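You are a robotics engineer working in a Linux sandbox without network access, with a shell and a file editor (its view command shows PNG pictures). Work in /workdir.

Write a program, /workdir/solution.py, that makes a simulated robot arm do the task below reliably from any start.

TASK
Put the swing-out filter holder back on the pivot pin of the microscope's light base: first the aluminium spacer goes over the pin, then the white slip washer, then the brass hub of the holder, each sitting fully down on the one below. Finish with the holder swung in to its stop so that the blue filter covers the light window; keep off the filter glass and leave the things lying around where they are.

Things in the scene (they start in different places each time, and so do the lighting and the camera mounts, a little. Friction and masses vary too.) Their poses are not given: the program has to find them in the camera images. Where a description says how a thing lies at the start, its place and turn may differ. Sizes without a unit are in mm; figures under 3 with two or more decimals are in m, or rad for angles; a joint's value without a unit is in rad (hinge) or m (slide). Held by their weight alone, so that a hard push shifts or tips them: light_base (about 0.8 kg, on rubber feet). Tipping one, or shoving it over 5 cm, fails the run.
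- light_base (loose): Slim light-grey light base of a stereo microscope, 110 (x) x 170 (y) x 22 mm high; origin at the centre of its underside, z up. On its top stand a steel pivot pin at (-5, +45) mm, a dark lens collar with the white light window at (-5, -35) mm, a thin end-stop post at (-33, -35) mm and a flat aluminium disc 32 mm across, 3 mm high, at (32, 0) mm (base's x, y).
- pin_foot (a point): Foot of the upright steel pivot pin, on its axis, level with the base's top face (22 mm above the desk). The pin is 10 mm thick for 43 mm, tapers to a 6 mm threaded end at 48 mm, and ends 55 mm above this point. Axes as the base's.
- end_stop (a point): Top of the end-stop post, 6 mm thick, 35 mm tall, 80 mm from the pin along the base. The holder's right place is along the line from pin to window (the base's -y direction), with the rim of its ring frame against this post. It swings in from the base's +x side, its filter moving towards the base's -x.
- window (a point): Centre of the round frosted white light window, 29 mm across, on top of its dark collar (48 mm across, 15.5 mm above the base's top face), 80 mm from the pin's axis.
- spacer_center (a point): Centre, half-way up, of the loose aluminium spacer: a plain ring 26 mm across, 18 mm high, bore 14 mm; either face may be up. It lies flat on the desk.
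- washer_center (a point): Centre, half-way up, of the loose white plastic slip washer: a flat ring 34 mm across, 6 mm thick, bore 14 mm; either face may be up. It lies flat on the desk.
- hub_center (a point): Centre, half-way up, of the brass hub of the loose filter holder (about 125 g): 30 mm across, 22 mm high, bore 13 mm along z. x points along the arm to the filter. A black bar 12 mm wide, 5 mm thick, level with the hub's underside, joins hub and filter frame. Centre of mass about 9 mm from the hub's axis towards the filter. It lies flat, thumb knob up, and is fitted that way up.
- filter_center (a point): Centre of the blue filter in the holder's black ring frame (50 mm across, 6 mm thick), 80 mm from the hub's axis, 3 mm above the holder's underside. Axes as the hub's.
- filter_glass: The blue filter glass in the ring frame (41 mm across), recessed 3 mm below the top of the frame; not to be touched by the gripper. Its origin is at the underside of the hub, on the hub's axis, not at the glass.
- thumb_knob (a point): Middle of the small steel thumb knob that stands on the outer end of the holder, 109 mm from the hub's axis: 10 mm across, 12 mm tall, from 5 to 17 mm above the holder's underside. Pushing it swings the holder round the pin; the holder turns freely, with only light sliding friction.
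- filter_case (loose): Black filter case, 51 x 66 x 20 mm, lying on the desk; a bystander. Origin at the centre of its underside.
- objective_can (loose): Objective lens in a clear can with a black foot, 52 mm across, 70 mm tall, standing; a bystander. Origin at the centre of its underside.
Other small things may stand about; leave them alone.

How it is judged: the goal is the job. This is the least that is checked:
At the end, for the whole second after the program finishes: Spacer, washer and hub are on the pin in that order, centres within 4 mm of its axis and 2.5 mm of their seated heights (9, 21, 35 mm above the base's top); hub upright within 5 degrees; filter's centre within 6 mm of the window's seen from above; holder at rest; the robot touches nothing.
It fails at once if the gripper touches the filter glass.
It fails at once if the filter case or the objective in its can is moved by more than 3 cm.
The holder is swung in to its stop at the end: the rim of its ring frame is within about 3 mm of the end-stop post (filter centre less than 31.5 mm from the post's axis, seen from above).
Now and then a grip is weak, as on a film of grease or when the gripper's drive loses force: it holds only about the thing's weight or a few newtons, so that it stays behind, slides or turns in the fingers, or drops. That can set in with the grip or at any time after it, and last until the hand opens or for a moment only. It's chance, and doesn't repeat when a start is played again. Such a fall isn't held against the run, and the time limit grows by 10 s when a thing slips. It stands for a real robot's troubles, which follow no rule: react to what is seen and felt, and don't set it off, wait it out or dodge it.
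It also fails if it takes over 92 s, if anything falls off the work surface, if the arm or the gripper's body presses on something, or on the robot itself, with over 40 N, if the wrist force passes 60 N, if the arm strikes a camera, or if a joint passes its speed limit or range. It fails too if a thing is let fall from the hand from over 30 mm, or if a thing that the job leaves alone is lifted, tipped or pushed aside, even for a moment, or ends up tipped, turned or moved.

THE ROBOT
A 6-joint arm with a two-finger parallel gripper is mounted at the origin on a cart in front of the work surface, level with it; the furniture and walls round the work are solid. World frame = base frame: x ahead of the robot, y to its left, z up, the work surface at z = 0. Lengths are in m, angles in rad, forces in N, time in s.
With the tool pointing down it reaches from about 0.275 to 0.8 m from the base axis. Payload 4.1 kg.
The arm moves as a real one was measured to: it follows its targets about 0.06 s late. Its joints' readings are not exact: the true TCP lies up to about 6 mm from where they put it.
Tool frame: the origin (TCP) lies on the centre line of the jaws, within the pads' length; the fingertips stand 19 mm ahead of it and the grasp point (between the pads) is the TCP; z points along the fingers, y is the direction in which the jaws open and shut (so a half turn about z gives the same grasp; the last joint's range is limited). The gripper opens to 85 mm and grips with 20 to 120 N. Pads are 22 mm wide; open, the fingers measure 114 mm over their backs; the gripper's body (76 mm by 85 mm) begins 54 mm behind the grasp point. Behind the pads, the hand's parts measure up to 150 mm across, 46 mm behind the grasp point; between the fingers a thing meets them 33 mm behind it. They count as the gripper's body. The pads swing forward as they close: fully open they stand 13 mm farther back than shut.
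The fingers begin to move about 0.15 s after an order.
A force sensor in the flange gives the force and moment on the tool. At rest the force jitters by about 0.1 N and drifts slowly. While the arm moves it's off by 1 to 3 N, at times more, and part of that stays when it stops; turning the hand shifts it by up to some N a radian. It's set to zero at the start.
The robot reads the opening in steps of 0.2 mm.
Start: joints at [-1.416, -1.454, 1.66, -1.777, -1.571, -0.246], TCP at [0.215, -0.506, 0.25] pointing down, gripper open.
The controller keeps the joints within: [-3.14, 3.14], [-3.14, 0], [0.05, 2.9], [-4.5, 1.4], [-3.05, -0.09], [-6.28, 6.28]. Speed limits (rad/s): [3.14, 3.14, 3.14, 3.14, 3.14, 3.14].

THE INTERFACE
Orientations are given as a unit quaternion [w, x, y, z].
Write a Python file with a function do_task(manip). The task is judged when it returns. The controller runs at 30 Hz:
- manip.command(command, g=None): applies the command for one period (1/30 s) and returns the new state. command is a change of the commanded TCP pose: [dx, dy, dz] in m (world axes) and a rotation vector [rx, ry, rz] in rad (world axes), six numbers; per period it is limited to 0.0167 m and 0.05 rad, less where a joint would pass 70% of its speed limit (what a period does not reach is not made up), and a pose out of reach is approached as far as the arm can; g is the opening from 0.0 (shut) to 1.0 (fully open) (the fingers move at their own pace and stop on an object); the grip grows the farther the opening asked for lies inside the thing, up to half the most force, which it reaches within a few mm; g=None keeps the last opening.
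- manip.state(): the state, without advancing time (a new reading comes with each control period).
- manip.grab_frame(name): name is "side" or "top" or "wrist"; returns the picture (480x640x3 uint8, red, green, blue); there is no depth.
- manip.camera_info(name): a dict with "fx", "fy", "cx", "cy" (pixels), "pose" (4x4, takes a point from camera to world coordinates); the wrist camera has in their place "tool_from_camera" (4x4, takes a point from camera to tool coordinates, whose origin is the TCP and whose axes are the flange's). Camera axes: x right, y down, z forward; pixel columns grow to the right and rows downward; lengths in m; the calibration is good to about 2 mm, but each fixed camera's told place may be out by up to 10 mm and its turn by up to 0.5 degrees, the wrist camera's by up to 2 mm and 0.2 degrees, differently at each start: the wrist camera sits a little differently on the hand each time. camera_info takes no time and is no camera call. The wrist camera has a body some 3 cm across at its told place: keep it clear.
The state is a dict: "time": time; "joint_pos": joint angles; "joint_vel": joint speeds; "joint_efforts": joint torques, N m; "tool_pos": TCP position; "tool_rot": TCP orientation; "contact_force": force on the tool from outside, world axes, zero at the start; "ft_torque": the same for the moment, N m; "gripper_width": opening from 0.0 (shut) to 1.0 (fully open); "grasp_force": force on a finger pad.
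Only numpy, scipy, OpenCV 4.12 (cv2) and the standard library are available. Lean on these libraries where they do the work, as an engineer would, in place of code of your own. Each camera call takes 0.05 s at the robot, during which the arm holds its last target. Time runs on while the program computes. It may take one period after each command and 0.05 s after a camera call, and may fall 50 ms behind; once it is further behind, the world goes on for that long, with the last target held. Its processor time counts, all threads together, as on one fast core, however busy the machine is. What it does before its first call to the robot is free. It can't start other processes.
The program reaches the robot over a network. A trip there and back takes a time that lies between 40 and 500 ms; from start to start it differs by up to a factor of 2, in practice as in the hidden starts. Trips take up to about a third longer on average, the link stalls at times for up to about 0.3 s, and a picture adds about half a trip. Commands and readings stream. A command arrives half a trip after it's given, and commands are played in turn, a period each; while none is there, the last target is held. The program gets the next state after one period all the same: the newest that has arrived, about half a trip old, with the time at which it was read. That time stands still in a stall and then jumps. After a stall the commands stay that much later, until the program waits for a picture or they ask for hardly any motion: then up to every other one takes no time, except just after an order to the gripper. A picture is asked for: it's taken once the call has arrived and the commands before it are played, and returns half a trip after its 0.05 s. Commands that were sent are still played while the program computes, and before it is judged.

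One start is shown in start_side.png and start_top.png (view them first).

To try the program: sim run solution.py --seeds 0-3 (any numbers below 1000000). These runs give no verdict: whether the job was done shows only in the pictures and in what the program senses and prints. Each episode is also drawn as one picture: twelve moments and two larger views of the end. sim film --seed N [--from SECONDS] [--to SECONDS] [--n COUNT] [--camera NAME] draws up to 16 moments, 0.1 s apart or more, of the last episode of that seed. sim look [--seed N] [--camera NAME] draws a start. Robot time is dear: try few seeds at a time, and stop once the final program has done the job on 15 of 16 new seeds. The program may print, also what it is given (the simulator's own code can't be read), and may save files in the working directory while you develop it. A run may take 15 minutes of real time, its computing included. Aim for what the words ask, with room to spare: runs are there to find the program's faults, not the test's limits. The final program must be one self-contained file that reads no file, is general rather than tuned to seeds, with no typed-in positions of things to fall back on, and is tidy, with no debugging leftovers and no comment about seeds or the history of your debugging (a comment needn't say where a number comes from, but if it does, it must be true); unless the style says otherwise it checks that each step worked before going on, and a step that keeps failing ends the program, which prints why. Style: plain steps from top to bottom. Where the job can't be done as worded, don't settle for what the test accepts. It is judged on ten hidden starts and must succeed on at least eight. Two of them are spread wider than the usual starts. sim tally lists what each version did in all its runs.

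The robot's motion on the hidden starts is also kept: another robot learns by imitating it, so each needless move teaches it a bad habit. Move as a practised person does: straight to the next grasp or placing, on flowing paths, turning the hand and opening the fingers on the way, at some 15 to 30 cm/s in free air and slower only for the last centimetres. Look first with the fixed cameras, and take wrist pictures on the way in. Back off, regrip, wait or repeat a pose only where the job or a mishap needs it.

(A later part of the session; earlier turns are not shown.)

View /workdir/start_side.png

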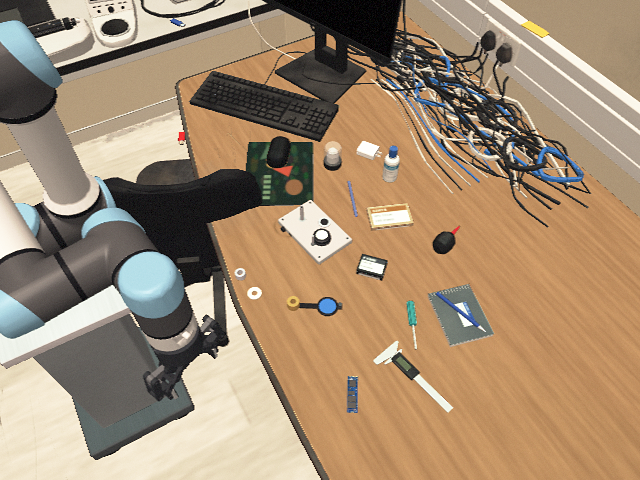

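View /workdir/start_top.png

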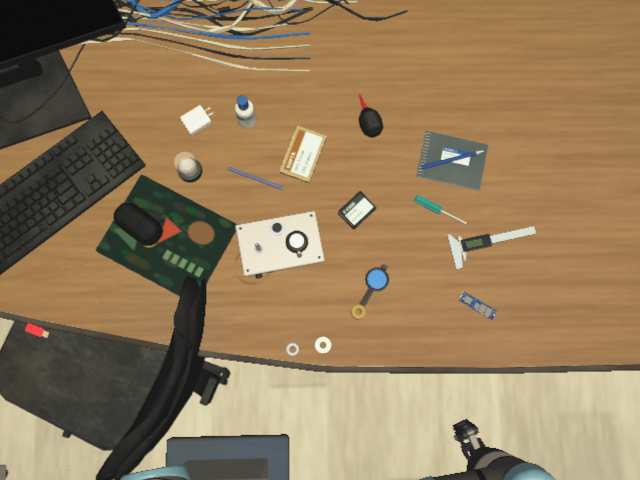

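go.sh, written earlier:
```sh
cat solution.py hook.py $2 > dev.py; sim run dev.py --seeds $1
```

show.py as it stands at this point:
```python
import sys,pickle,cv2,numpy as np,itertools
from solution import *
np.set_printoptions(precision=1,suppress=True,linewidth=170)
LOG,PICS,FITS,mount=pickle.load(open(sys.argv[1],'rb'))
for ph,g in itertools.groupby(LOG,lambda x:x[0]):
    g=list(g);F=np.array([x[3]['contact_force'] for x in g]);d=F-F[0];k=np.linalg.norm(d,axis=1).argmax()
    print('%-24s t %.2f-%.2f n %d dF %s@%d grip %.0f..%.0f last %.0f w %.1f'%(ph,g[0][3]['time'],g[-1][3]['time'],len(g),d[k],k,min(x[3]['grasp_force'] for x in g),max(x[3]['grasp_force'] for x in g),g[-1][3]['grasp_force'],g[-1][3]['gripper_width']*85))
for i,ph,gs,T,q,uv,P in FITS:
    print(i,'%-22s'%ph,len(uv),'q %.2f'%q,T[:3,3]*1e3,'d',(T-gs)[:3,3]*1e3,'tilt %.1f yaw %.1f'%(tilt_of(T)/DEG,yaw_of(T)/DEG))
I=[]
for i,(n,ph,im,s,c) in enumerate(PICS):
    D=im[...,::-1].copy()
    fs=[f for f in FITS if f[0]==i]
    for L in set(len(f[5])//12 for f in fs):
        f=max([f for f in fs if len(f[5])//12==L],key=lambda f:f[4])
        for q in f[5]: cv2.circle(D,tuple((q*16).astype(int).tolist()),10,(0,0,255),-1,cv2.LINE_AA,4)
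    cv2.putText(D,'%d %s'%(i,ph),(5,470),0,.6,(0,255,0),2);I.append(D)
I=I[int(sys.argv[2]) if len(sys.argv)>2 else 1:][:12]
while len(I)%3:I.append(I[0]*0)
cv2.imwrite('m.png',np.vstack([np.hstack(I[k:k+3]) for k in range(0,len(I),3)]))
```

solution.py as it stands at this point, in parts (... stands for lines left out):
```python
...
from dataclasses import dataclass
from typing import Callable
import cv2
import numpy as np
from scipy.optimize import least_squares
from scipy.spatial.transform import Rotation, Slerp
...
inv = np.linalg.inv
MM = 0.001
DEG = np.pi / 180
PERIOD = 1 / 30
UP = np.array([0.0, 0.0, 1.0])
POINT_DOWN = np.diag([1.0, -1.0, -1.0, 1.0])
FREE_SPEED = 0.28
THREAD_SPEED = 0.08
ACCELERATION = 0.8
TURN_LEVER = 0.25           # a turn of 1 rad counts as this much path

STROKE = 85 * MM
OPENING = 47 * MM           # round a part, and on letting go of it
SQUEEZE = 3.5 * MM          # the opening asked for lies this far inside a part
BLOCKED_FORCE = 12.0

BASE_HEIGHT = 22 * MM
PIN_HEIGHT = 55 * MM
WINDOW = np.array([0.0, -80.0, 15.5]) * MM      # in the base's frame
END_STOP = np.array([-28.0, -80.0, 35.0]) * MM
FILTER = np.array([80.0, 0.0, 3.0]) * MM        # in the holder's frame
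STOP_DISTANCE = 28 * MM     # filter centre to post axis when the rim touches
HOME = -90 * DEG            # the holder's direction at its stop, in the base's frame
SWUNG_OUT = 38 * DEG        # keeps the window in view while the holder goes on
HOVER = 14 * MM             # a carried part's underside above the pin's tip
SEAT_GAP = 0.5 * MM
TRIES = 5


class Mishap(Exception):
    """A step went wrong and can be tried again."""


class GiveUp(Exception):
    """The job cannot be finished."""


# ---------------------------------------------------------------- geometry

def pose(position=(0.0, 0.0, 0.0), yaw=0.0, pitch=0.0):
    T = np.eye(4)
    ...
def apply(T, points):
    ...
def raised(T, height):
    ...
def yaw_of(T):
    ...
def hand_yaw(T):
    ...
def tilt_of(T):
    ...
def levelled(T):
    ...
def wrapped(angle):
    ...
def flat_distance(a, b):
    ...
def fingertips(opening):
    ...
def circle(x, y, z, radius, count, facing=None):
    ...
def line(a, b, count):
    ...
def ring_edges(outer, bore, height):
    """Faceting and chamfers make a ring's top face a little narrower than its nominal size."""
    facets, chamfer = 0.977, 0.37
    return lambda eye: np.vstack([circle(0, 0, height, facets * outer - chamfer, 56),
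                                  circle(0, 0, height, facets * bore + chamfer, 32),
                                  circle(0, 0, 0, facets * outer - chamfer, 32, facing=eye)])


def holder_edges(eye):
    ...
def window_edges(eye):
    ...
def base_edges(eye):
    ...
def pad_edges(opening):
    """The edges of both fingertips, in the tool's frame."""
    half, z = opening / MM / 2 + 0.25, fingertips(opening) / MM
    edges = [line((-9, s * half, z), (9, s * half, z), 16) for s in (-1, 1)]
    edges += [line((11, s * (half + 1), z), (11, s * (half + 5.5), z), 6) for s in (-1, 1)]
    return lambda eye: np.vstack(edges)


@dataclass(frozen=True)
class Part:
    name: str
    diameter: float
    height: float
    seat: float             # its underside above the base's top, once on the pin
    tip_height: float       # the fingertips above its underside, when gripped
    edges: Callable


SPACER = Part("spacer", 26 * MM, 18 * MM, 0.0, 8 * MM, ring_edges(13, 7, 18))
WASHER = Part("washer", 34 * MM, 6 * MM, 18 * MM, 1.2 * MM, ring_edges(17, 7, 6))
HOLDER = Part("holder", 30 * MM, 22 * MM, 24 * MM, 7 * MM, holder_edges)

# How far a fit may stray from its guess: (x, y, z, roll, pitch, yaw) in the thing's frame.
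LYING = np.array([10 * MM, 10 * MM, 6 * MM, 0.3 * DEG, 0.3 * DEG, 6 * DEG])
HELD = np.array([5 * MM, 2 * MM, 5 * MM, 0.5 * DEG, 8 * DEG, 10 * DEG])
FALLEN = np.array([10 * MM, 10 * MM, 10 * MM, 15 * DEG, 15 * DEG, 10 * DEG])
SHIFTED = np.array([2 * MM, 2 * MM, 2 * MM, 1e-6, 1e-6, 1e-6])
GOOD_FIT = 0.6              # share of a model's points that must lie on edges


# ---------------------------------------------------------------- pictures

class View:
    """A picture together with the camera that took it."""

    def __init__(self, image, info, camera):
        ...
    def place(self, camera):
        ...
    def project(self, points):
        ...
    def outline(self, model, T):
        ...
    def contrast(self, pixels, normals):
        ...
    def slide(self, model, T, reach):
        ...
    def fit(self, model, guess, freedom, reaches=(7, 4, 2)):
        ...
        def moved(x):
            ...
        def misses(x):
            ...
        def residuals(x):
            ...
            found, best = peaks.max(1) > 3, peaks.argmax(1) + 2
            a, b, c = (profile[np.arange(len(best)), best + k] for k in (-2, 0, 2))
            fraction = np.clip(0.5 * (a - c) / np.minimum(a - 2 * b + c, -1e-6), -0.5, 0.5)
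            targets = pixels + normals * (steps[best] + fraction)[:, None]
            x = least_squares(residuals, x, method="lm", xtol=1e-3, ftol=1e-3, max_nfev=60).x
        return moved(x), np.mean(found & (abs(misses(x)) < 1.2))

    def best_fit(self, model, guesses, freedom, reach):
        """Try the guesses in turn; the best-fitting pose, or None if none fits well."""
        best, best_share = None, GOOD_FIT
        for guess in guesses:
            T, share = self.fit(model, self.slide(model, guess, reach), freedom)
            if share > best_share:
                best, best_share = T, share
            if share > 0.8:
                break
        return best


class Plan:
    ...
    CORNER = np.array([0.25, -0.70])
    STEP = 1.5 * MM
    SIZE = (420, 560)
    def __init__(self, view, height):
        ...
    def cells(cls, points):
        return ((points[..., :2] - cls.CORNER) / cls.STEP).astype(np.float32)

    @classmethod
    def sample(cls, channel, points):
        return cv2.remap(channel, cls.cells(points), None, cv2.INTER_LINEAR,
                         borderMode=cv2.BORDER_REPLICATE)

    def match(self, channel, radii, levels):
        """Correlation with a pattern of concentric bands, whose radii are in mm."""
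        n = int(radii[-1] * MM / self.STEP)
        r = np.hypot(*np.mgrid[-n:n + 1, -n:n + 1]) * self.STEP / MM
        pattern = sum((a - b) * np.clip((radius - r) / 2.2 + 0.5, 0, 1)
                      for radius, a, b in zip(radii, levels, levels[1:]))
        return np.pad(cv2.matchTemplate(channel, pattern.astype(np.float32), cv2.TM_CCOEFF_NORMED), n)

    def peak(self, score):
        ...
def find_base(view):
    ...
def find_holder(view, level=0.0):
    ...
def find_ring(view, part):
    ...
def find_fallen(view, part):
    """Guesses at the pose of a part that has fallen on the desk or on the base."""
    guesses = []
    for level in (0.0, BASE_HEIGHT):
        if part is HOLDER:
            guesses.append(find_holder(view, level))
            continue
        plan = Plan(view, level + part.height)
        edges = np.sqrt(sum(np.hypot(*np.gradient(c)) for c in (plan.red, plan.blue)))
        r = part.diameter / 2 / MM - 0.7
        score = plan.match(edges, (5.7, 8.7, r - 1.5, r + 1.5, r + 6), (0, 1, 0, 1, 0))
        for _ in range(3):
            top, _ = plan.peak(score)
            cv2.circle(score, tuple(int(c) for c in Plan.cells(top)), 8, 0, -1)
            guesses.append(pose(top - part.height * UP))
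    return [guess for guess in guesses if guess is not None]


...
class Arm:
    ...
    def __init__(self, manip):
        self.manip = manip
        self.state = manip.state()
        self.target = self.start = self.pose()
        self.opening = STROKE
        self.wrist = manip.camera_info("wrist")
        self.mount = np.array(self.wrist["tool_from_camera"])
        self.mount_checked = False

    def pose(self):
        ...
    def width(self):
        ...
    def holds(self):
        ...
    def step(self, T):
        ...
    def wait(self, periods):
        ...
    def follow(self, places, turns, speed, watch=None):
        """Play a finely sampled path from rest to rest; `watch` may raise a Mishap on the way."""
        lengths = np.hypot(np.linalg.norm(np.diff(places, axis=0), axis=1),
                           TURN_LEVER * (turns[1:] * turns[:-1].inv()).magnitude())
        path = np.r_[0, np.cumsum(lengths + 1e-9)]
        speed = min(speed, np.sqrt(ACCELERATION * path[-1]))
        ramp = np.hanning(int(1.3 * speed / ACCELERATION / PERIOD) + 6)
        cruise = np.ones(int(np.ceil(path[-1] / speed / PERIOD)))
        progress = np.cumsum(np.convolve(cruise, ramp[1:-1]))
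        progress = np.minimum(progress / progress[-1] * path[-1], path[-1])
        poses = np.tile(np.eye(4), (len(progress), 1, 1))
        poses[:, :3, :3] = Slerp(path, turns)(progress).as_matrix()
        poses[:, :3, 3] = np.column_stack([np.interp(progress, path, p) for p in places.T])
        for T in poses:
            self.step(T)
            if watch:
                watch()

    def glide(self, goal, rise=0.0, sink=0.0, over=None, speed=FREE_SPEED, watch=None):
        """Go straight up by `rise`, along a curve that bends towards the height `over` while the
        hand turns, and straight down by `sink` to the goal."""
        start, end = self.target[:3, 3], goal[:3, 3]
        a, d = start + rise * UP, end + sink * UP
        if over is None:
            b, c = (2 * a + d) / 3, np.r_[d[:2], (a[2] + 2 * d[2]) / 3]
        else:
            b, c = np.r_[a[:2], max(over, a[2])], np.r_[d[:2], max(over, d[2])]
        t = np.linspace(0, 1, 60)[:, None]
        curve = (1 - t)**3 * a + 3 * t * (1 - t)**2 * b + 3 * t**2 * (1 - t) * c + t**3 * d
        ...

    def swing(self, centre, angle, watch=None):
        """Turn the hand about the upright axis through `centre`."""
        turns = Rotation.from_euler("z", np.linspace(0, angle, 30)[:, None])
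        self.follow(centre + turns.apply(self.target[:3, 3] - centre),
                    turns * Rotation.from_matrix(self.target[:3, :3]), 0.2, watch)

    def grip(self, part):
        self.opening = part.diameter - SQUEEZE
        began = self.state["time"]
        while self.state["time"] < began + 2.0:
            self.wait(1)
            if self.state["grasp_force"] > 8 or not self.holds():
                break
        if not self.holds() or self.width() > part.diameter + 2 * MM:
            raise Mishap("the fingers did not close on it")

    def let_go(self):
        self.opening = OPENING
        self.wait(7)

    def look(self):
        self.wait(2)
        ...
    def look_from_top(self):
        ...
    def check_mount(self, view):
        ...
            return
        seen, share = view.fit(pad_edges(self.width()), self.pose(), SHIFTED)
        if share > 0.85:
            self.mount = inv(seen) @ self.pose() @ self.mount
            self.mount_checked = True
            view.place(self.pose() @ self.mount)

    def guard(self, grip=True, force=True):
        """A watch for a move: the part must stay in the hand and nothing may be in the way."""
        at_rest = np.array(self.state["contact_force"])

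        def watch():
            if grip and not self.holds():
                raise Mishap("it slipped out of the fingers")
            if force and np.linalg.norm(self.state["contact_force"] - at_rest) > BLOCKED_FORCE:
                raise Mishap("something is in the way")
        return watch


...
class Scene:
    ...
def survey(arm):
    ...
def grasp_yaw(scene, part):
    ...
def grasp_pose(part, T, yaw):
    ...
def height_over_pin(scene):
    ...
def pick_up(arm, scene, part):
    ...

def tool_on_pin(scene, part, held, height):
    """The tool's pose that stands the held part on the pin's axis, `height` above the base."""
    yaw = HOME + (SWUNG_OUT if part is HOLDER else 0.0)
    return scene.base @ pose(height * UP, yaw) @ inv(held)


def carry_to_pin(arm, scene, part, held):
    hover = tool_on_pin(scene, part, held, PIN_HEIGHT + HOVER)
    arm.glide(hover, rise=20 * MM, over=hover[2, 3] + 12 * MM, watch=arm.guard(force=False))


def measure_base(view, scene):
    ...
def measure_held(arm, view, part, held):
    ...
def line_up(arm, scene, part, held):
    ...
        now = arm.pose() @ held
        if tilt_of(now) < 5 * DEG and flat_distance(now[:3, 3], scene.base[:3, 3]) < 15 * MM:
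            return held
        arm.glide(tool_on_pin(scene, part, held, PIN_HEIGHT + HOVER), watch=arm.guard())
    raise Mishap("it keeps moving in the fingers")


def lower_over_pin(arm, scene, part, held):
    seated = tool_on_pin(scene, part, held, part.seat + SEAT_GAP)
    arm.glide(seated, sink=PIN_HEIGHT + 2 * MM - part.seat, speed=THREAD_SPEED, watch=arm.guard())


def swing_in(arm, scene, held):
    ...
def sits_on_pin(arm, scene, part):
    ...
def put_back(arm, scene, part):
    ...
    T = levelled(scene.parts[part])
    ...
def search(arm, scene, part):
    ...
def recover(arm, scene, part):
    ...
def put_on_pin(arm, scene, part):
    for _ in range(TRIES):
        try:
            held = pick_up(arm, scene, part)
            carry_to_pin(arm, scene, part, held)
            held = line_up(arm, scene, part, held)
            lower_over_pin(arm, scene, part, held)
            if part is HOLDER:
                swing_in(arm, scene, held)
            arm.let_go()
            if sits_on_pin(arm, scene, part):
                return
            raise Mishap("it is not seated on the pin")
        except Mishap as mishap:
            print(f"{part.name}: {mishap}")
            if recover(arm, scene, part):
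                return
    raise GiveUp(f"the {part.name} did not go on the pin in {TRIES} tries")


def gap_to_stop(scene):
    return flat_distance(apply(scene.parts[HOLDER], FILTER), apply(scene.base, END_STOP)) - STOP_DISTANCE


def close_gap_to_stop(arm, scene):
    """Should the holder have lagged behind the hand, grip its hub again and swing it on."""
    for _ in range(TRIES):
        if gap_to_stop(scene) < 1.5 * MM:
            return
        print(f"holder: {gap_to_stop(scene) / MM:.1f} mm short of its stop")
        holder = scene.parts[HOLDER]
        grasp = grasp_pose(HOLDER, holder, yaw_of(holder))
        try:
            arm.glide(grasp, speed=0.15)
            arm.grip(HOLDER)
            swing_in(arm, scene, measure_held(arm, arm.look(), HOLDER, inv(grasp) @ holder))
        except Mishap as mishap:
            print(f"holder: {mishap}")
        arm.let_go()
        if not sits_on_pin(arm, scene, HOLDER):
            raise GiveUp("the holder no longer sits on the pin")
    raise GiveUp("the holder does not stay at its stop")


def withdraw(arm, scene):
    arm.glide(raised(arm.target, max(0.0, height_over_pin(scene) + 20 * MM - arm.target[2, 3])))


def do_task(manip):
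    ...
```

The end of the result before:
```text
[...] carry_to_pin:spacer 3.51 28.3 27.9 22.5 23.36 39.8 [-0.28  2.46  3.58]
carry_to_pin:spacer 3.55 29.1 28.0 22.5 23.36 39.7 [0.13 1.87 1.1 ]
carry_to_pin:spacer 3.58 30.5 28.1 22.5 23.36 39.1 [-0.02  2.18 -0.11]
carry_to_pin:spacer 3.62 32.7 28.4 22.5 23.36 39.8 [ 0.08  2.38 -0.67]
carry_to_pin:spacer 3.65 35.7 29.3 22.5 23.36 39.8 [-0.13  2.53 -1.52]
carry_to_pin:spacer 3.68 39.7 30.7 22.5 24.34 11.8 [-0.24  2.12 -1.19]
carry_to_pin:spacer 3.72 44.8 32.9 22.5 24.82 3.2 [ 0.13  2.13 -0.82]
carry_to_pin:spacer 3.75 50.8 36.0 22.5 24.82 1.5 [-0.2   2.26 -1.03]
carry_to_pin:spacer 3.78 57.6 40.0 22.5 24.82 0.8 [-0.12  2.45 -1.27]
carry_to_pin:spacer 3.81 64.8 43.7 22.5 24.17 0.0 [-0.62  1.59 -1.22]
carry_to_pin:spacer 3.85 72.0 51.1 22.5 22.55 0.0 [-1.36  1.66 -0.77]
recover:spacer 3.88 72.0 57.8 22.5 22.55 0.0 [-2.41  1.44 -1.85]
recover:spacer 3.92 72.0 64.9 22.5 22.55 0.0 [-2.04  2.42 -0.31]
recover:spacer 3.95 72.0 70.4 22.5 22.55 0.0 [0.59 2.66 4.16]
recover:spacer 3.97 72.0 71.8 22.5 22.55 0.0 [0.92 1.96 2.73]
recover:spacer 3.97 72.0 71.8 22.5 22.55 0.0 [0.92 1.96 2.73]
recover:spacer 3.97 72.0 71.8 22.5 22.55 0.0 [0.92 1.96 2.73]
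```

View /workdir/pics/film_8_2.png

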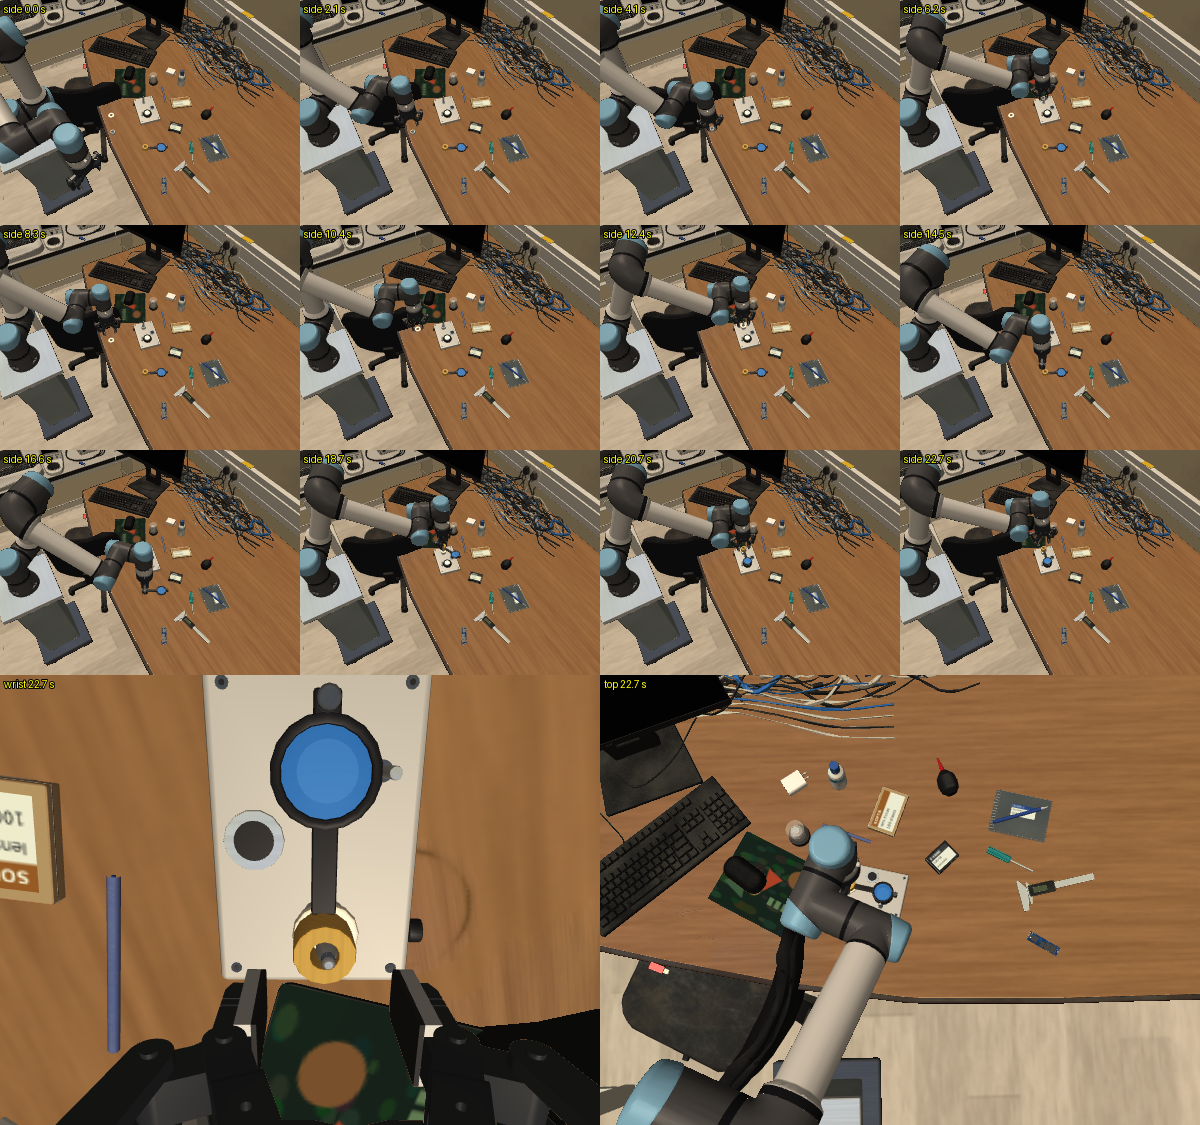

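```bash
cd /workdir; python3 - <<'E'
s=open('solution.py').read()
def rep(a,b):
    global s
    assert s.count(a)==1,(s.count(a),a); s=s.replace(a,b)
rep("SQUEEZE = 3.5 * MM          # the opening asked for lies this far inside a part\n","WEAK_GRIP = 6.0\n")
rep("""HOVER = 14 * MM             # a carried part's underside above the pin's tip
SEAT_GAP = 0.5 * MM
""","""HOLDER_LENGTH = 114 * MM    # from the hub's axis to the outer end
HOVER = 16 * MM             # a carried part's underside above the pin's tip
MOST_TILT = 15 * DEG        # a part that hangs more askew is set down and gripped anew
""")
rep('''class GiveUp''','''class Slip(Mishap):
    """The grip has failed."""


class GiveUp''')
rep('''    return lambda eye: np.vstack([circle(0, 0, height, facets * outer - chamfer, 56),
                                  circle(0, 0, height, facets * bore + chamfer, 32),
                                  circle(0, 0, 0, facets * outer - chamfer, 32, facing=eye)])
''','''    rim = facets * outer - chamfer
    top = np.vstack([circle(0, 0, height, rim, 56), circle(0, 0, height, facets * bore + chamfer, 32)])
    if height < 10:
        return lambda eye: top
    return lambda eye: np.vstack([top, circle(0, 0, 0, rim, 32, facing=eye)])
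''')
rep("line((-9, s * half, z), (9, s * half, z), 16)","line((-10, s * half, z), (7, s * half, z), 16)")
rep("line((11, s * (half + 1), z), (11, s * (half + 5.5), z), 6)","line((8.8, s * (half + 1), z), (8.8, s * (half + 5.5), z), 6)")
rep('''    edges: Callable
''','''    grip: float             # the opening that grips it with some 30 N
    edges: Callable
''')
rep("8 * MM, ring_edges(13","8 * MM, 23.1 * MM, ring_edges(13")
rep("1.2 * MM, ring_edges(17","1.4 * MM, 30.4 * MM, ring_edges(17")
rep("7 * MM, holder_edges","7 * MM, 27.1 * MM, holder_edges")
rep("GOOD_FIT = 0.6              # share of a model's points that must lie on edges\n","")
rep('''    def best_fit(self, model, guesses, freedom, reach):
        """Try the guesses in turn; the best-fitting pose, or None if none fits well."""
        best, best_share = None, GOOD_FIT
''','''    def best_fit(self, model, guesses, freedom, reach, least_share=0.6):
        """Try the guesses in turn; the best-fitting pose, or None if none fits well."""
        best, best_share = None, least_share
''')
rep('''    def match(self, channel, radii, levels):''','''    def match(self, channel, radii, levels, method=cv2.TM_CCOEFF_NORMED):''')
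rep("pattern.astype(np.float32), cv2.TM_CCOEFF_NORMED), n)","pattern.astype(np.float32), method), n)")
rep("(0, 1, 0, 1, 0))","(0, 1, 0, 1, 0), cv2.TM_CCOEFF)")
rep("        self.mount_checked = False\n","        self.mount_checked = False\n        self.held = None                # the gripped part's pose in the tool's frame\n")
rep('''        for T in poses:
            self.step(T)
            if watch:
                watch()
''','''        for T in poses:
            stride = T[:3, 3] - self.target[:3, 3]
            self.step(T)
            try:
                if watch:
                    watch()
            except Slip:
                self.brake(stride, poses[-1, :3, 3])
                raise

    def brake(self, stride, goal):
        """Come to rest gently, short of the goal."""
        if np.linalg.norm(goal - self.target[:3, 3]) > 3 * np.linalg.norm(stride):
            for share in (0.75, 0.5, 0.25):
                self.step(pose(share * stride) @ self.target)
''')
a=s.index("    def grip(self, part):"); b=s.index("    def let_go")
s=s[:a]+'''    def grip(self, part):
        self.opening = part.grip
        deadline = self.state["time"] + 1.5
        while self.width() > part.diameter and self.state["time"] < deadline:
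            self.wait(1)
        if self.width() > part.diameter + 2 * MM or not self.holds():
            raise Mishap("the fingers did not close on it")

'''+s[b:]
a=s.index("    def guard("); b=s.index("def gap_to_stop")
s=s[:a]+'''    def guard(self, grip=True, force=True, firm=False):
        """A watch for a move: the part stays in the hand, nothing is in the way, and, if asked,
        the grip does not go weak."""
        at_rest = np.array(self.state["contact_force"])
        settled = self.state["time"] + 0.15

        def watch():
            if grip and not self.holds():
                raise Slip("it slipped out of the fingers")
            if firm and self.state["time"] > settled and self.state["grasp_force"] < WEAK_GRIP:
                raise Slip("the grip has gone weak")
            if force and np.linalg.norm(self.state["contact_force"] - at_rest) > BLOCKED_FORCE:
                raise Mishap("something is in the way")
        return watch


# ---------------------------------------------------------------- the steps

@dataclass
class Scene:
    base: np.ndarray
    parts: dict             # each part's pose, as last seen
    homes: dict             # each part's pose, as first measured on the desk
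    dark: np.ndarray        # plan of large dark things, such as the chair
    correction: np.ndarray = None       # takes the top camera's places to the wrist camera's

    def from_pin(self, T):
        return flat_distance(T[:3, 3], self.base[:3, 3])

    def over_pin(self, hanging=fingertips(OPENING)):
        """The TCP's height at which what hangs this far below it just passes over the pin."""
        return self.base[2, 3] + PIN_HEIGHT + hanging + 4 * MM

    def seats(self, part, T, tolerance=3 * MM):
        return self.from_pin(T) < 4 * MM and abs(T[2, 3] - self.base[2, 3] - part.seat) < tolerance


def survey(arm):
    """Find everything in one picture from the top camera."""
    for _ in range(TRIES):
        view = arm.look_from_top()
        base = find_base(view)
        parts = {SPACER: find_ring(view, SPACER), WASHER: find_ring(view, WASHER), HOLDER: find_holder(view)}
        missing = [part.name for part, T in parts.items() if T is None] + ["light base"] * (base is None)
        if not missing:
            plan = Plan(view, 0.1)
            dark = (plan.red < 0.4 * np.median(plan.red)).astype(np.uint8)
            return Scene(base, parts, {}, cv2.morphologyEx(dark, cv2.MORPH_OPEN, np.ones((15, 15))))
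    raise GiveUp("the top camera does not show the " + " or the ".join(missing))


def room_around(scene, part):
    """A plan of the distance to whatever stands beside the part; negative inside things."""
    taken = scene.dark.copy()
    discs = [(scene.base, (0, 0, 0), 13 * MM), (scene.base, WINDOW, 24 * MM), (scene.base, END_STOP, 6 * MM)]
    discs += [(scene.parts[HOLDER], FILTER * share, radius * MM) for share, radius in ((0, 15), (0.4, 8), (1, 25))]
    if part is SPACER:
        discs.append((scene.parts[WASHER], (0, 0, 0), WASHER.diameter / 2))
    for T, centre, radius in discs:
        cell = Plan.cells(apply(T, np.array(centre)))
        cv2.circle(taken, (int(cell[0]), int(cell[1])), int(radius / Plan.STEP), 1, -1)
    if scene.parts[part][2, 3] < scene.base[2, 3] - BASE_HEIGHT / 2:
        corners = np.array([(-58, -130, 0), (60, -130, 0), (60, 40, 0), (-58, 40, 0)]) * MM
        cv2.fillConvexPoly(taken, Plan.cells(apply(scene.base, corners)).astype(np.int32), 1)
    outside, inside = (cv2.distanceTransform(mask, cv2.DIST_L2, 3) for mask in (1 - taken, taken))
    return (outside - inside) * Plan.STEP


def grasp_yaw(scene, part):
    """The holder is gripped across its arm, and a leaning ring across its slope. For a flat ring
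    the hand is turned as it will be at the pin, unless the fingers need more room."""
    T = scene.parts[part]
    usual = yaw_of(scene.base) + HOME
    if part is HOLDER:
        return yaw_of(T)
    if tilt_of(T) > 10 * DEG:
        return usual + wrapped(2 * (np.arctan2(T[1, 2], T[0, 2]) - usual)) / 2
    outline = ((-12, 24), (12, 24), (-12, 36), (12, 36), (0, 52))
    hand = np.array([(x, side * y, 0) for side in (-1, 1) for x, y in outline]) * MM
    yaws = usual + np.arange(-90, 91, 5) * DEG
    points = np.array([apply(pose(T[:3, 3], yaw), hand) for yaw in yaws])
    crowding = np.maximum(0, 7 * MM - Plan.sample(room_around(scene, part), points)).sum(1)
    return yaws[np.argmin(crowding + 8 * MM * abs(yaws - usual))]


def grasp_pose(part, T):
    """The tool's pose for gripping the part at T across T's x axis."""
    return T @ pose((part.tip_height + fingertips(part.diameter)) * UP) @ POINT_DOWN


def travel(arm, scene, goal, hanging=fingertips(OPENING), least_rise=0.0, watch=None):
    """One arc through free air that keeps the fingers, and what hangs from them, off the pin."""
    clear, height = scene.over_pin(hanging), arm.target[2, 3]
    rise = clear - 10 * MM - max(0.0, scene.from_pin(arm.target) - 45 * MM) - height
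    crest = max(height, goal[2, 3]) + 0.4 * flat_distance(arm.target[:3, 3], goal[:3, 3])
    arm.glide(goal, rise=max(least_rise, rise), over=min(clear + 25 * MM, crest), watch=watch)


def pick_up(arm, scene, part):
    """Come in above the part, measure it and grip it."""
    guess, first_look = scene.parts[part], scene.correction is None
    height = part.height + (67 if first_look else 55) * MM
    lookout = pose(guess[:3, 3], grasp_yaw(scene, part)) @ pose((-8 * MM, 0, height)) @ POINT_DOWN
    if scene.from_pin(guess) < 70 * MM:
        lookout[2, 3] = max(lookout[2, 3], scene.over_pin())
    arm.opening = OPENING
    travel(arm, scene, lookout)

    view = arm.look()
    arm.check_mount(view)
    if part in scene.homes:
        seen = view.best_fit(part.edges, [guess, levelled(guess)], FALLEN, 40)
    else:
        seen = view.best_fit(part.edges, [guess], LYING, 64 if first_look else 40)
    if seen is None:
        raise Mishap("it is not where it was seen")
    if first_look:
        scene.correction = pose(seen[:3, 3] - guess[:3, 3])
        scene.base = scene.correction @ scene.base
        scene.parts = {other: scene.correction @ T for other, T in scene.parts.items()}
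    scene.parts[part] = seen = stood_upright(part, seen, 6 * DEG)
    if part is not HOLDER:
        flat = tilt_of(seen) < 10 * DEG and part not in scene.homes
        seen = seen @ pose(yaw=(hand_yaw(lookout) if flat else grasp_yaw(scene, part)) - yaw_of(seen))
    scene.homes.setdefault(part, seen)

    grasp = grasp_pose(part, seen)
    arm.held = inv(grasp) @ seen
    sink = part.height if scene.from_pin(seen) > 70 * MM else arm.target[2, 3] - grasp[2, 3] - 8 * MM
    arm.glide(grasp, sink=sink, speed=0.16, watch=arm.guard(grip=False))
    arm.grip(part)


def stood_upright(part, T, noise):
    """T without a tilt that is too small to be believed; the top face stays where it was seen."""
    if tilt_of(T) > noise:
        return T
    return pose(apply(T, part.height * UP) - part.height * UP, yaw_of(T))


def tool_on_pin(arm, scene, part, height):
    """The tool's pose that stands the held part on the pin's axis, `height` above the base."""
    yaw = HOME + (SWUNG_OUT if part is HOLDER else 0.0)
    return scene.base @ pose(height * UP, yaw) @ inv(arm.held)


def carry_to_pin(arm, scene, part):
    travel(arm, scene, tool_on_pin(arm, scene, part, PIN_HEIGHT + HOVER), hanging=arm.held[2, 3],
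           least_rise=20 * MM, watch=arm.guard(force=False, firm=part is HOLDER))


def measure_base(view, scene):
    guesses = (scene.base, view.slide(window_edges, scene.base, 24))
    seen, share = max((view.fit(base_edges, guess, LYING) for guess in guesses), key=lambda fit: fit[1])
    if share > 0.4:
        scene.base = levelled(seen)
    return share > 0.4


def measure_held(arm, view, part):
    """Update the part's pose in the hand: it may have slid, or turned in the fingers."""
    expected = arm.pose() @ arm.held
    pivot = pose((part.tip_height + part.height) / 2 * UP)
    guesses = [expected]
    if part is HOLDER:
        guesses += [expected @ pose(yaw=a * DEG) for a in (-7, 7, -14, 14)]
    guesses += [expected @ pivot @ pose(pitch=a * DEG) @ inv(pivot) for a in (10, -10, 20, -20, 30, 40, 50, 60)]
    seen = view.best_fit(part.edges, guesses, HELD, 16)
    if seen is None:
        return False
    seen = stood_upright(part, seen, 2.5 * DEG)
    if part is not HOLDER:
        seen = seen @ pose(yaw=yaw_of(expected) - yaw_of(seen))
    arm.held = inv(arm.pose()) @ seen
    return True


def line_up(arm, scene, part):
    """Measure part and base in one picture. A part that sits a little askew is stood upright."""
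    for _ in range(3):
        view = arm.look()
        if not arm.holds():
            raise Slip("it slipped out of the fingers")
        if not measure_held(arm, view, part) or tilt_of(arm.held) > MOST_TILT:
            raise Mishap("it has turned in the fingers")
        if not measure_base(view, scene):
            raise Mishap("the base is not where it was seen")
        now = arm.pose() @ arm.held
        if tilt_of(now) < 5 * DEG and scene.from_pin(now) < 10 * MM:
            return
        arm.glide(tool_on_pin(arm, scene, part, PIN_HEIGHT + HOVER), watch=arm.guard())
    raise Mishap("it keeps moving in the fingers")


def lower_over_pin(arm, scene, part):
    arm.glide(tool_on_pin(arm, scene, part, part.seat), sink=PIN_HEIGHT + 2 * MM - part.seat,
              speed=THREAD_SPEED, watch=arm.guard())


def swing_in(arm, scene):
    """Turn the gripped holder about the pin until its rim meets the end-stop post."""
    angle = wrapped(yaw_of(scene.base) + HOME - yaw_of(arm.target @ arm.held))
    arm.swing(scene.base[:3, 3], angle, watch=arm.guard())


def sits_on_pin(arm, scene, part):
    """Check in a wrist picture that the part is on the pin, fully down."""
    view = arm.look()
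    measure_base(view, scene)
    yaws = [hand_yaw(arm.target)]
    if part is HOLDER:
        yaws += [yaw_of(scene.base) + HOME + a * DEG for a in range(0, 71, 7)]
    guesses = [pose(apply(scene.base, part.seat * UP), yaw) for yaw in yaws]
    seen = view.best_fit(part.edges, guesses, LYING, 8, least_share=0.6 if part is HOLDER else 0.45)
    if seen is None or not scene.seats(part, seen):
        return False
    scene.parts[part] = seen
    return True


def put_back(arm, scene, part):
    """Set a badly held part down where it first lay. A drooping holder comes down along the arc
    about its outer end, which meets the desk first and levels it."""
    home, tilt = scene.homes[part], tilt_of(arm.held)
    hanging = arm.held[2, 3] + part.diameter / 2 * np.sin(tilt)
    goal = home @ pose((hanging + 1.5 * MM) * UP) @ POINT_DOWN
    length = HOLDER_LENGTH if part is HOLDER else 0.0
    above = goal @ pose((length * (1 - np.cos(tilt)), 0, -length * np.sin(tilt) - 10 * MM))
    try:
        travel(arm, scene, above, hanging + length * np.sin(tilt), watch=arm.guard(force=False))
        arm.glide(goal, speed=0.05, watch=arm.guard())
    except Slip:
        return False
    except Mishap:
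        arm.glide(raised(arm.pose(), 1 * MM))
    arm.let_go()
    scene.parts[part] = home
    return True


def search(arm, scene, part):
    """Find a lost part: from high above with the wrist camera, or else, with the arm out of the
    way, in the top camera."""
    middle = 0.7 * arm.target[:2, 3] + 0.3 * scene.parts[part][:2, 3]
    arm.opening = OPENING
    travel(arm, scene, pose((*middle, 0.22), yaw_of(scene.base) + HOME) @ pose((-25 * MM, 0, 0)) @ POINT_DOWN)
    view = arm.look()
    guesses = find_fallen(view, part)
    guesses += [T @ pose(yaw=a) @ pose(pitch=25 * DEG) @ pose(yaw=-a)
                for T in guesses[:2] for a in np.arange(0, 360, 90) * DEG]
    seen = view.best_fit(part.edges, guesses, FALLEN, 8)
    if seen is None:
        arm.glide(arm.start)
        view = arm.look_from_top()
        seen = find_holder(view) if part is HOLDER else find_ring(view, part)
        if seen is None:
            raise GiveUp(f"the {part.name} is lost")
        if scene.correction is not None:
            seen = scene.correction @ seen
    scene.parts[part] = seen


def recover(arm, scene, part, mishap):
    """Free the hand after a mishap and learn where the part is. True if it sits on the pin."""
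    view = arm.look()
    if arm.holds():
        measure_held(arm, view, part)
        if not scene.seats(part, arm.pose() @ arm.held, 12 * MM) and put_back(arm, scene, part):
            return False
    if scene.from_pin(arm.target) < 20 * MM:
        arm.let_go()
        if sits_on_pin(arm, scene, part):
            return True
    elif isinstance(mishap, Slip):
        left_behind = view.best_fit(part.edges, [scene.parts[part]], FALLEN, 30)
        if left_behind is not None:
            scene.parts[part] = left_behind
            return False
    search(arm, scene, part)
    return scene.seats(part, scene.parts[part], 6 * MM)


def put_on_pin(arm, scene, part):
    for _ in range(TRIES):
        try:
            pick_up(arm, scene, part)
            carry_to_pin(arm, scene, part)
            line_up(arm, scene, part)
            lower_over_pin(arm, scene, part)
            if part is HOLDER:
                swing_in(arm, scene)
            arm.let_go()
            if sits_on_pin(arm, scene, part):
                return
            raise Mishap("it is not seated on the pin")
        except Mishap as mishap:
            print(f"{part.name}: {mishap}")
            if recover(arm, scene, part, mishap):
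                return
    raise GiveUp(f"the {part.name} did not go on the pin in {TRIES} tries")


'''+s[b:]
rep('''        holder = scene.parts[HOLDER]
        grasp = grasp_pose(HOLDER, holder, yaw_of(holder))
        try:
            arm.glide(grasp, speed=0.15)
            arm.grip(HOLDER)
            swing_in(arm, scene, measure_held(arm, arm.look(), HOLDER, inv(grasp) @ holder))
''','''        holder = levelled(scene.parts[HOLDER])
        grasp = grasp_pose(HOLDER, holder)
        arm.held = inv(grasp) @ holder
        try:
            arm.glide(grasp, speed=0.16, watch=arm.guard(grip=False))
            arm.grip(HOLDER)
            measure_held(arm, arm.look(), HOLDER)
            swing_in(arm, scene)
''')
rep("height_over_pin(scene) + 20","scene.over_pin() + 20")
open('solution.py','w').write(s)
E
cat > sab.py <<'E'

# emulate drops: open the fingers briefly at a share of a move
PLAN={'spacer':[('carry_to_pin',.12),('carry_to_pin',.55),('carry_to_pin',.68)],'washer':[('carry_to_pin',.6),('carry_to_pin',.72),('lower_over_pin',.1)],'holder':[('carry_to_pin',.55),('carry_to_pin',.68),('lower_over_pin',.05)]}
E
cat > sab2.py <<'E'
S={'n':0,'p':None}
def sab(g):
    ph,_,nm=(G.get('ph') or ':').partition(':'); nm=nm or 'holder'; a=G['arm']
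    if S['n']>0:
        S['n']-=1; return g+S['d']/85
    q=PLAN.get(nm)
    if q and q[0][0]==ph:
        sc=G['scene'];part={p.name:p for p in sc.parts}[nm]
        if ph=='carry_to_pin':
            f=1-sc.from_pin(a.target)/sc.from_pin(sc.parts[part]) if q[0][1]>.2 else (a.target[2,3]-.02)/.1
            f=f if q[0][1]<=.2 else f+.25
        else: f=1
        if f>=q[0][1]:
            e=q.pop(0);S['d'],S['n']=e[2:] if len(e)>2 else (5,7);print('SAB',nm,e,round(a.state['time'],1))
    return g
G['sab']=sab
E
sed -i 's/^cat solution.py hook.py $2/cat solution.py hook.py $2 $3/' go.sh; sed -i "s/len(f\[5\])\/\/12/len(f[5])\/\/22/g" show.py
sh go.sh 5 sab.py sab2.py;  python3 show.py $(ls -t rec/*|head -1) | grep -v ' 176 q\|^line_up\|^sits\|^withd'
```

```text
seed 5: ran (46.93 s, 0.62 s of it while the program computed)
  peaks (forces smoothed over 0.04 s; joint_speed as a share of its limit): {'wrist_N': 5.29, 'joint_speed': 0.35}
  printed:
    SAB spacer ('carry_to_pin', 0.12) 4.4
    spacer: it slipped out of the fingers
    SAB spacer ('carry_to_pin', 0.55) 7.5
    SAB spacer ('carry_to_pin', 0.68) 7.7
    spacer: it slipped out of the fingers
    spacer: it is not where it was seen
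    SAB washer ('carry_to_pin', 0.6) 26.9
    SAB washer ('carry_to_pin', 0.72) 27.1
    washer: it slipped out of the fingers
    SAB washer ('lower_over_pin', 0.1) 35.1
    washer: it slipped out of the fingers
    SAB holder ('carry_to_pin', 0.55) 40.6
    SAB holder ('carry_to_pin', 0.68) 40.8
    holder: the grip has gone weak
    Stopped: the holder is lost.
    mount [0. 0. 0.] False gap 190.47 t 45.4
    rec/21587593.pkl
seed 5 drawn, picture: /workdir/pics/film_9_5.png
1 run
pick_up:spacer           t 0.12-4.12 n 111 dF [-0.2  0.5  9.1]@110 grip 0..20 last 20 w 24.3
carry_to_pin:spacer      t 4.16-4.69 n 17 dF [ 0.7  0.1 -4.5]@12 grip 0..33 last 0 w 27.3
recover:spacer           t 4.72-4.76 n 2 dF [ 1.5 -0.1  1.7]@1 grip 0..0 last 0 w 28.1
pick_up:spacer           t 4.97-6.79 n 51 dF [0.1 0.2 3.4]@50 grip 0..30 last 30 w 23.8
carry_to_pin:spacer      t 6.83-8.06 n 38 dF [-0.7 -0.5 -3.9]@10 grip 0..31 last 0 w 28.1
recover:spacer           t 8.31-8.72 n 9 dF [ 0.1  0.2 -0.2]@5 grip 0..0 last 0 w 25.5
search:spacer            t 8.96-9.96 n 31 dF [ 0.7 -0.5 -2. ]@13 grip 0..0 last 0 w 47.0
pick_up:spacer           t 10.27-11.69 n 44 dF [-2.8 -0.3  1.2]@35 grip 0..0 last 0 w 47.0
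recover:spacer           t 11.88-11.92 n 2 dF [-0.1 -0.3 -0.2]@1 grip 0..0 last 0 w 47.0
search:spacer            t 12.09-13.53 n 44 dF [ 2.3  0.7 -0.4]@37 grip 0..0 last 0 w 47.0
pick_up:spacer           t 13.78-20.30 n 190 dF [-3.  -0.4  3.6]@189 grip 0..32 last 32 w 24.0
carry_to_pin:spacer      t 20.33-22.07 n 53 dF [ 0.5 -0.6 -5.2]@13 grip 34..34 last 34 w 23.8
lower_over_pin:spacer    t 22.32-23.62 n 40 dF [-0.  -1.5  0.3]@7 grip 9..34 last 9 w 25.3
pick_up:washer           t 23.86-26.20 n 67 dF [-1.8  1.7  9.8]@66 grip 0..26 last 26 w 32.0
carry_to_pin:washer      t 26.23-27.47 n 38 dF [ 0.8 -0.4 -7.3]@11 grip 0..33 last 0 w 35.4
recover:washer           t 27.72-28.12 n 9 dF [ 0.2 -0.1  0.4]@1 grip 0..0 last 0 w 31.8
search:washer            t 28.36-29.36 n 31 dF [-0.6 -0.2 -2.1]@10 grip 0..0 last 0 w 47.0
pick_up:washer           t 29.57-32.80 n 93 dF [-0.1 -1.6  9.7]@92 grip 0..16 last 16 w 31.8
carry_to_pin:washer      t 32.83-34.83 n 61 dF [ 0.8 -1.1 -5.7]@11 grip 29..30 last 29 w 31.0
lower_over_pin:washer    t 35.14-35.74 n 19 dF [0.7 1.  0.9]@8 grip 0..29 last 0 w 30.3
recover:washer           t 35.77-36.20 n 9 dF [0.5 0.1 0.9]@3 grip 0..0 last 0 w 32.8
pick_up:holder           t 36.43-39.81 n 92 dF [ 3.3  3.6 -0.1]@32 grip 0..26 last 26 w 27.9
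carry_to_pin:holder      t 39.84-40.94 n 34 dF [-1.  -3.2 -3. ]@14 grip 0..33 last 0 w 32.1
recover:holder           t 40.98-41.01 n 2 dF [-0.5  0.6  0.1]@1 grip 0..0 last 0 w 32.1
put_back:holder          t 41.40-41.83 n 14 dF [0.7 0.8 0.5]@10 grip 0..0 last 0 w 27.1
search:holder            t 41.87-45.38 n 102 dF [ 5.1  1.  -0.1]@55 grip 0..0 last 0 w 47.0
1 pick_up:spacer         44 q 0.70 [ 520.6 -142.1   83.9] d [ 0.   1.1 -1.1] tilt 0.0 yaw 75.0
1 pick_up:spacer         102 q 1.00 [ 518.5 -149.4   -0.3] d [-0.2  0.7 -0.3] tilt 0.2 yaw -0.0
2 recover:spacer         102 q 1.00 [ 517.3 -148.8   -0.9] d [-0.4  0.4 -0.6] tilt 0.8 yaw 0.0
3 pick_up:spacer         44 q 0.73 [ 519.4 -139.7   71. ] d [ 0.1  1.3 -1.1] tilt 0.0 yaw 75.0
3 pick_up:spacer         102 q 1.00 [ 518.  -149.1   -0.6] d [-0.1 -0.1  0.3] tilt 0.5 yaw 0.0
6 sits_on_pin:spacer     102 q 0.26 [ 647.1 -190.4   21. ] d [ 0.3  1.4 -1.4] tilt 0.0 yaw -105.0
7 search:spacer          103 q 0.55 [ 619.9 -194.2   10.1] d [-4.5 -9.5 10.1] tilt 16.0 yaw 6.1
7 search:spacer          102 q 0.59 [ 641.2 -183.6   -2.2] d [-5.   5.7 -2.2] tilt 29.5 yaw -4.7
7 search:spacer          95 q 0.53 [ 675.7 -246.2   13. ] d [-0.7 -1.2 13. ] tilt 10.2 yaw -1.6
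7 search:spacer          101 q 0.52 [ 666.3 -245.6   30.2] d [-0.7 -3.1  8.2] tilt 10.6 yaw -1.8
7 search:spacer          102 q 0.49 [ 616.7 -195.5   21. ] d [-5.6 -6.8 -1. ] tilt 20.8 yaw 2.4
7 search:spacer          103 q 0.46 [ 639.2 -186.7   11.1] d [ -4.    6.  -10.9] tilt 26.3 yaw -3.2
7 search:spacer          102 q 0.50 [ 619.9 -195.7   13.9] d [ 3.8 -7.1 13.9] tilt 18.2 yaw 5.8
7 search:spacer          103 q 0.44 [ 619.4 -198.5    3.8] d [-4.1 -3.8  3.8] tilt 29.4 yaw 0.2
7 search:spacer          101 q 0.50 [ 627.1 -184.8   -3.6] d [-1.5  0.8 -3.6] tilt 17.4 yaw -2.4
7 search:spacer          103 q 0.42 [ 623.7 -179.2   -4.3] d [ 1.8  3.5 -4.3] tilt 37.5 yaw -3.2
7 search:spacer          103 q 0.56 [ 639.4 -181.7    3.4] d [-4.   7.   3.4] tilt 52.4 yaw -19.3
7 search:spacer          103 q 0.50 [ 657.  -197.6   -1.7] d [ 8.1 -1.6 -1.7] tilt 38.5 yaw 0.4
7 search:spacer          103 q 0.56 [ 659.1 -195.1   -2.5] d [ 4.2 -5.2 -2.5] tilt 41.0 yaw -9.3
7 search:spacer          103 q 0.60 [ 642.5 -180.2   -0.3] d [-6.6  3.9 -0.3] tilt 40.7 yaw -1.9
8 pick_up:spacer         44 q 0.68 [ 637.5 -172.5   96.6] d [-0.9  0.8 -1.1] tilt 0.0 yaw 121.6
8 pick_up:spacer         101 q 0.50 [ 622.6 -181.1   14.5] d [ 6.  -5.3 14.8] tilt 33.9 yaw -0.1
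8 pick_up:spacer         101 q 0.41 [ 622.6 -186.9    0.7] d [-1.5 -0.1  1. ] tilt 4.5 yaw -4.4
10 search:spacer          103 q 0.49 [ 623.  -195.8    7.9] d [  0.4 -10.    7.9] tilt 18.1 yaw 2.5
10 search:spacer          97 q 0.33 [ 598.5 -268.7   -0.4] d [-0.9 -1.2 -0.4] tilt 4.1 yaw 0.1
10 search:spacer          103 q 0.42 [ 651.4 -189.7   -5.7] d [ 5.1 -0.2 -5.7] tilt 20.1 yaw -0.7
10 search:spacer          88 q 0.85 [ 623.8 -190.8   41.2] d [ 1.3 -2.4 19.2] tilt 5.2 yaw -0.5
11 pick_up:spacer         44 q 0.73 [ 632.6 -188.7  113.1] d [ 1.   0.5 -1.1] tilt 0.0 yaw 11.7
11 pick_up:spacer         101 q 0.85 [ 620.9 -186.8   24.1] d [  6.1   0.8 -17.1] tilt 0.9 yaw 2.9
12 line_up:spacer         102 q 0.99 [ 643.9 -198.1   90.6] d [-0.2  1.3 -2.8] tilt 1.0 yaw -103.1
13 sits_on_pin:spacer     102 q 0.81 [ 645.6 -193.2   21.4] d [-0.2  0.4 -0.7] tilt 0.3 yaw -103.3
14 pick_up:washer         44 q 0.70 [ 517.5 -213.1   59.6] d [ 0.2  2.  -1.1] tilt 0.0 yaw 76.8
14 pick_up:washer         88 q 1.00 [ 515.5 -224.4    0.8] d [ 0.2 -0.6  1.2] tilt 0.0 yaw 0.0
17 sits_on_pin:washer     88 q 0.36 [ 644.7 -193.5   33.9] d [-0.2  2.9 -6.5] tilt 0.0 yaw -103.2
18 search:washer          88 q 1.00 [ 562.8 -189.9    3.6] d [ 0.8 -1.4  3.6] tilt 1.1 yaw 0.0
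19 pick_up:washer         44 q 0.66 [ 571.2 -190.8   63.4] d [ 0.5  0.2 -1.1] tilt 0.0 yaw -8.3
19 pick_up:washer         88 q 1.00 [ 560.6 -185.7    0.8] d [ 0.9  0.4 -2.7] tilt 0.2 yaw -0.0
20 line_up:washer         88 q 0.86 [ 645.4 -192.8   91.8] d [-0.1  0.8 -1.6] tilt 0.3 yaw -103.3
22 sits_on_pin:washer     88 q 0.89 [ 644.9 -193.6   39.7] d [-0.1 -0.1 -0.6] tilt 0.3 yaw -103.2
23 pick_up:holder         44 q 0.70 [ 442.6 -390.3   75.5] d [-0.6  0.3 -1.2] tilt 0.0 yaw 127.5
23 pick_up:holder         188 q 0.95 [ 454.  -399.6   -0.4] d [-0.3 -0.1 -0.1] tilt 0.1 yaw -50.8
24 recover:holder         190 q 0.10 [ 574.3 -279.    96.6] d [ 2.9 -4.4 -0.6] tilt 12.9 yaw -59.3
24 recover:holder         189 q 0.13 [ 570.2 -270.9  100.1] d [-0.  -2.7  2.9] tilt 1.0 yaw -65.0
24 recover:holder         189 q 0.07 [ 573.9 -277.7   95.6] d [ 0.7 -0.3 -1.6] tilt 5.6 yaw -50.8
24 recover:holder         189 q 0.10 [ 572.  -269.2  101. ] d [ 1.2 -1.3  3.7] tilt 1.5 yaw -73.5
24 recover:holder         190 q 0.10 [ 572.6 -269.7   99.2] d [0.3 0.3 2. ] tilt 0.9 yaw -46.2
24 recover:holder         187 q 0.10 [ 572.3 -276.    95.9] d [ 0.  -0.1 -1.5] tilt 12.2 yaw -58.8
24 recover:holder         190 q 0.10 [ 574.1 -278.7   96.1] d [ 1.1 -1.4 -1.3] tilt 12.6 yaw -59.4
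24 recover:holder         189 q 0.08 [ 569.  -270.4   97.3] d [ 0.5 -0.7 -0.8] tilt 10.7 yaw -60.8
24 recover:holder         190 q 0.10 [ 573.5 -272.1   98.5] d [0.2 0.4 0.4] tilt 18.9 yaw -59.2
24 recover:holder         187 q 0.12 [ 564.9 -258.    99.9] d [-1.6  1.1 -2.5] tilt 50.9 yaw -57.6
24 recover:holder         189 q 0.14 [ 565.6 -258.5   96.7] d [-3.9  3.7 -7.8] tilt 56.2 yaw -57.8
24 put_back:holder        191 q 0.00 [ 460.5 -385.9   -0.4] d [0. 0. 0.] tilt 0.0 yaw -50.8
```

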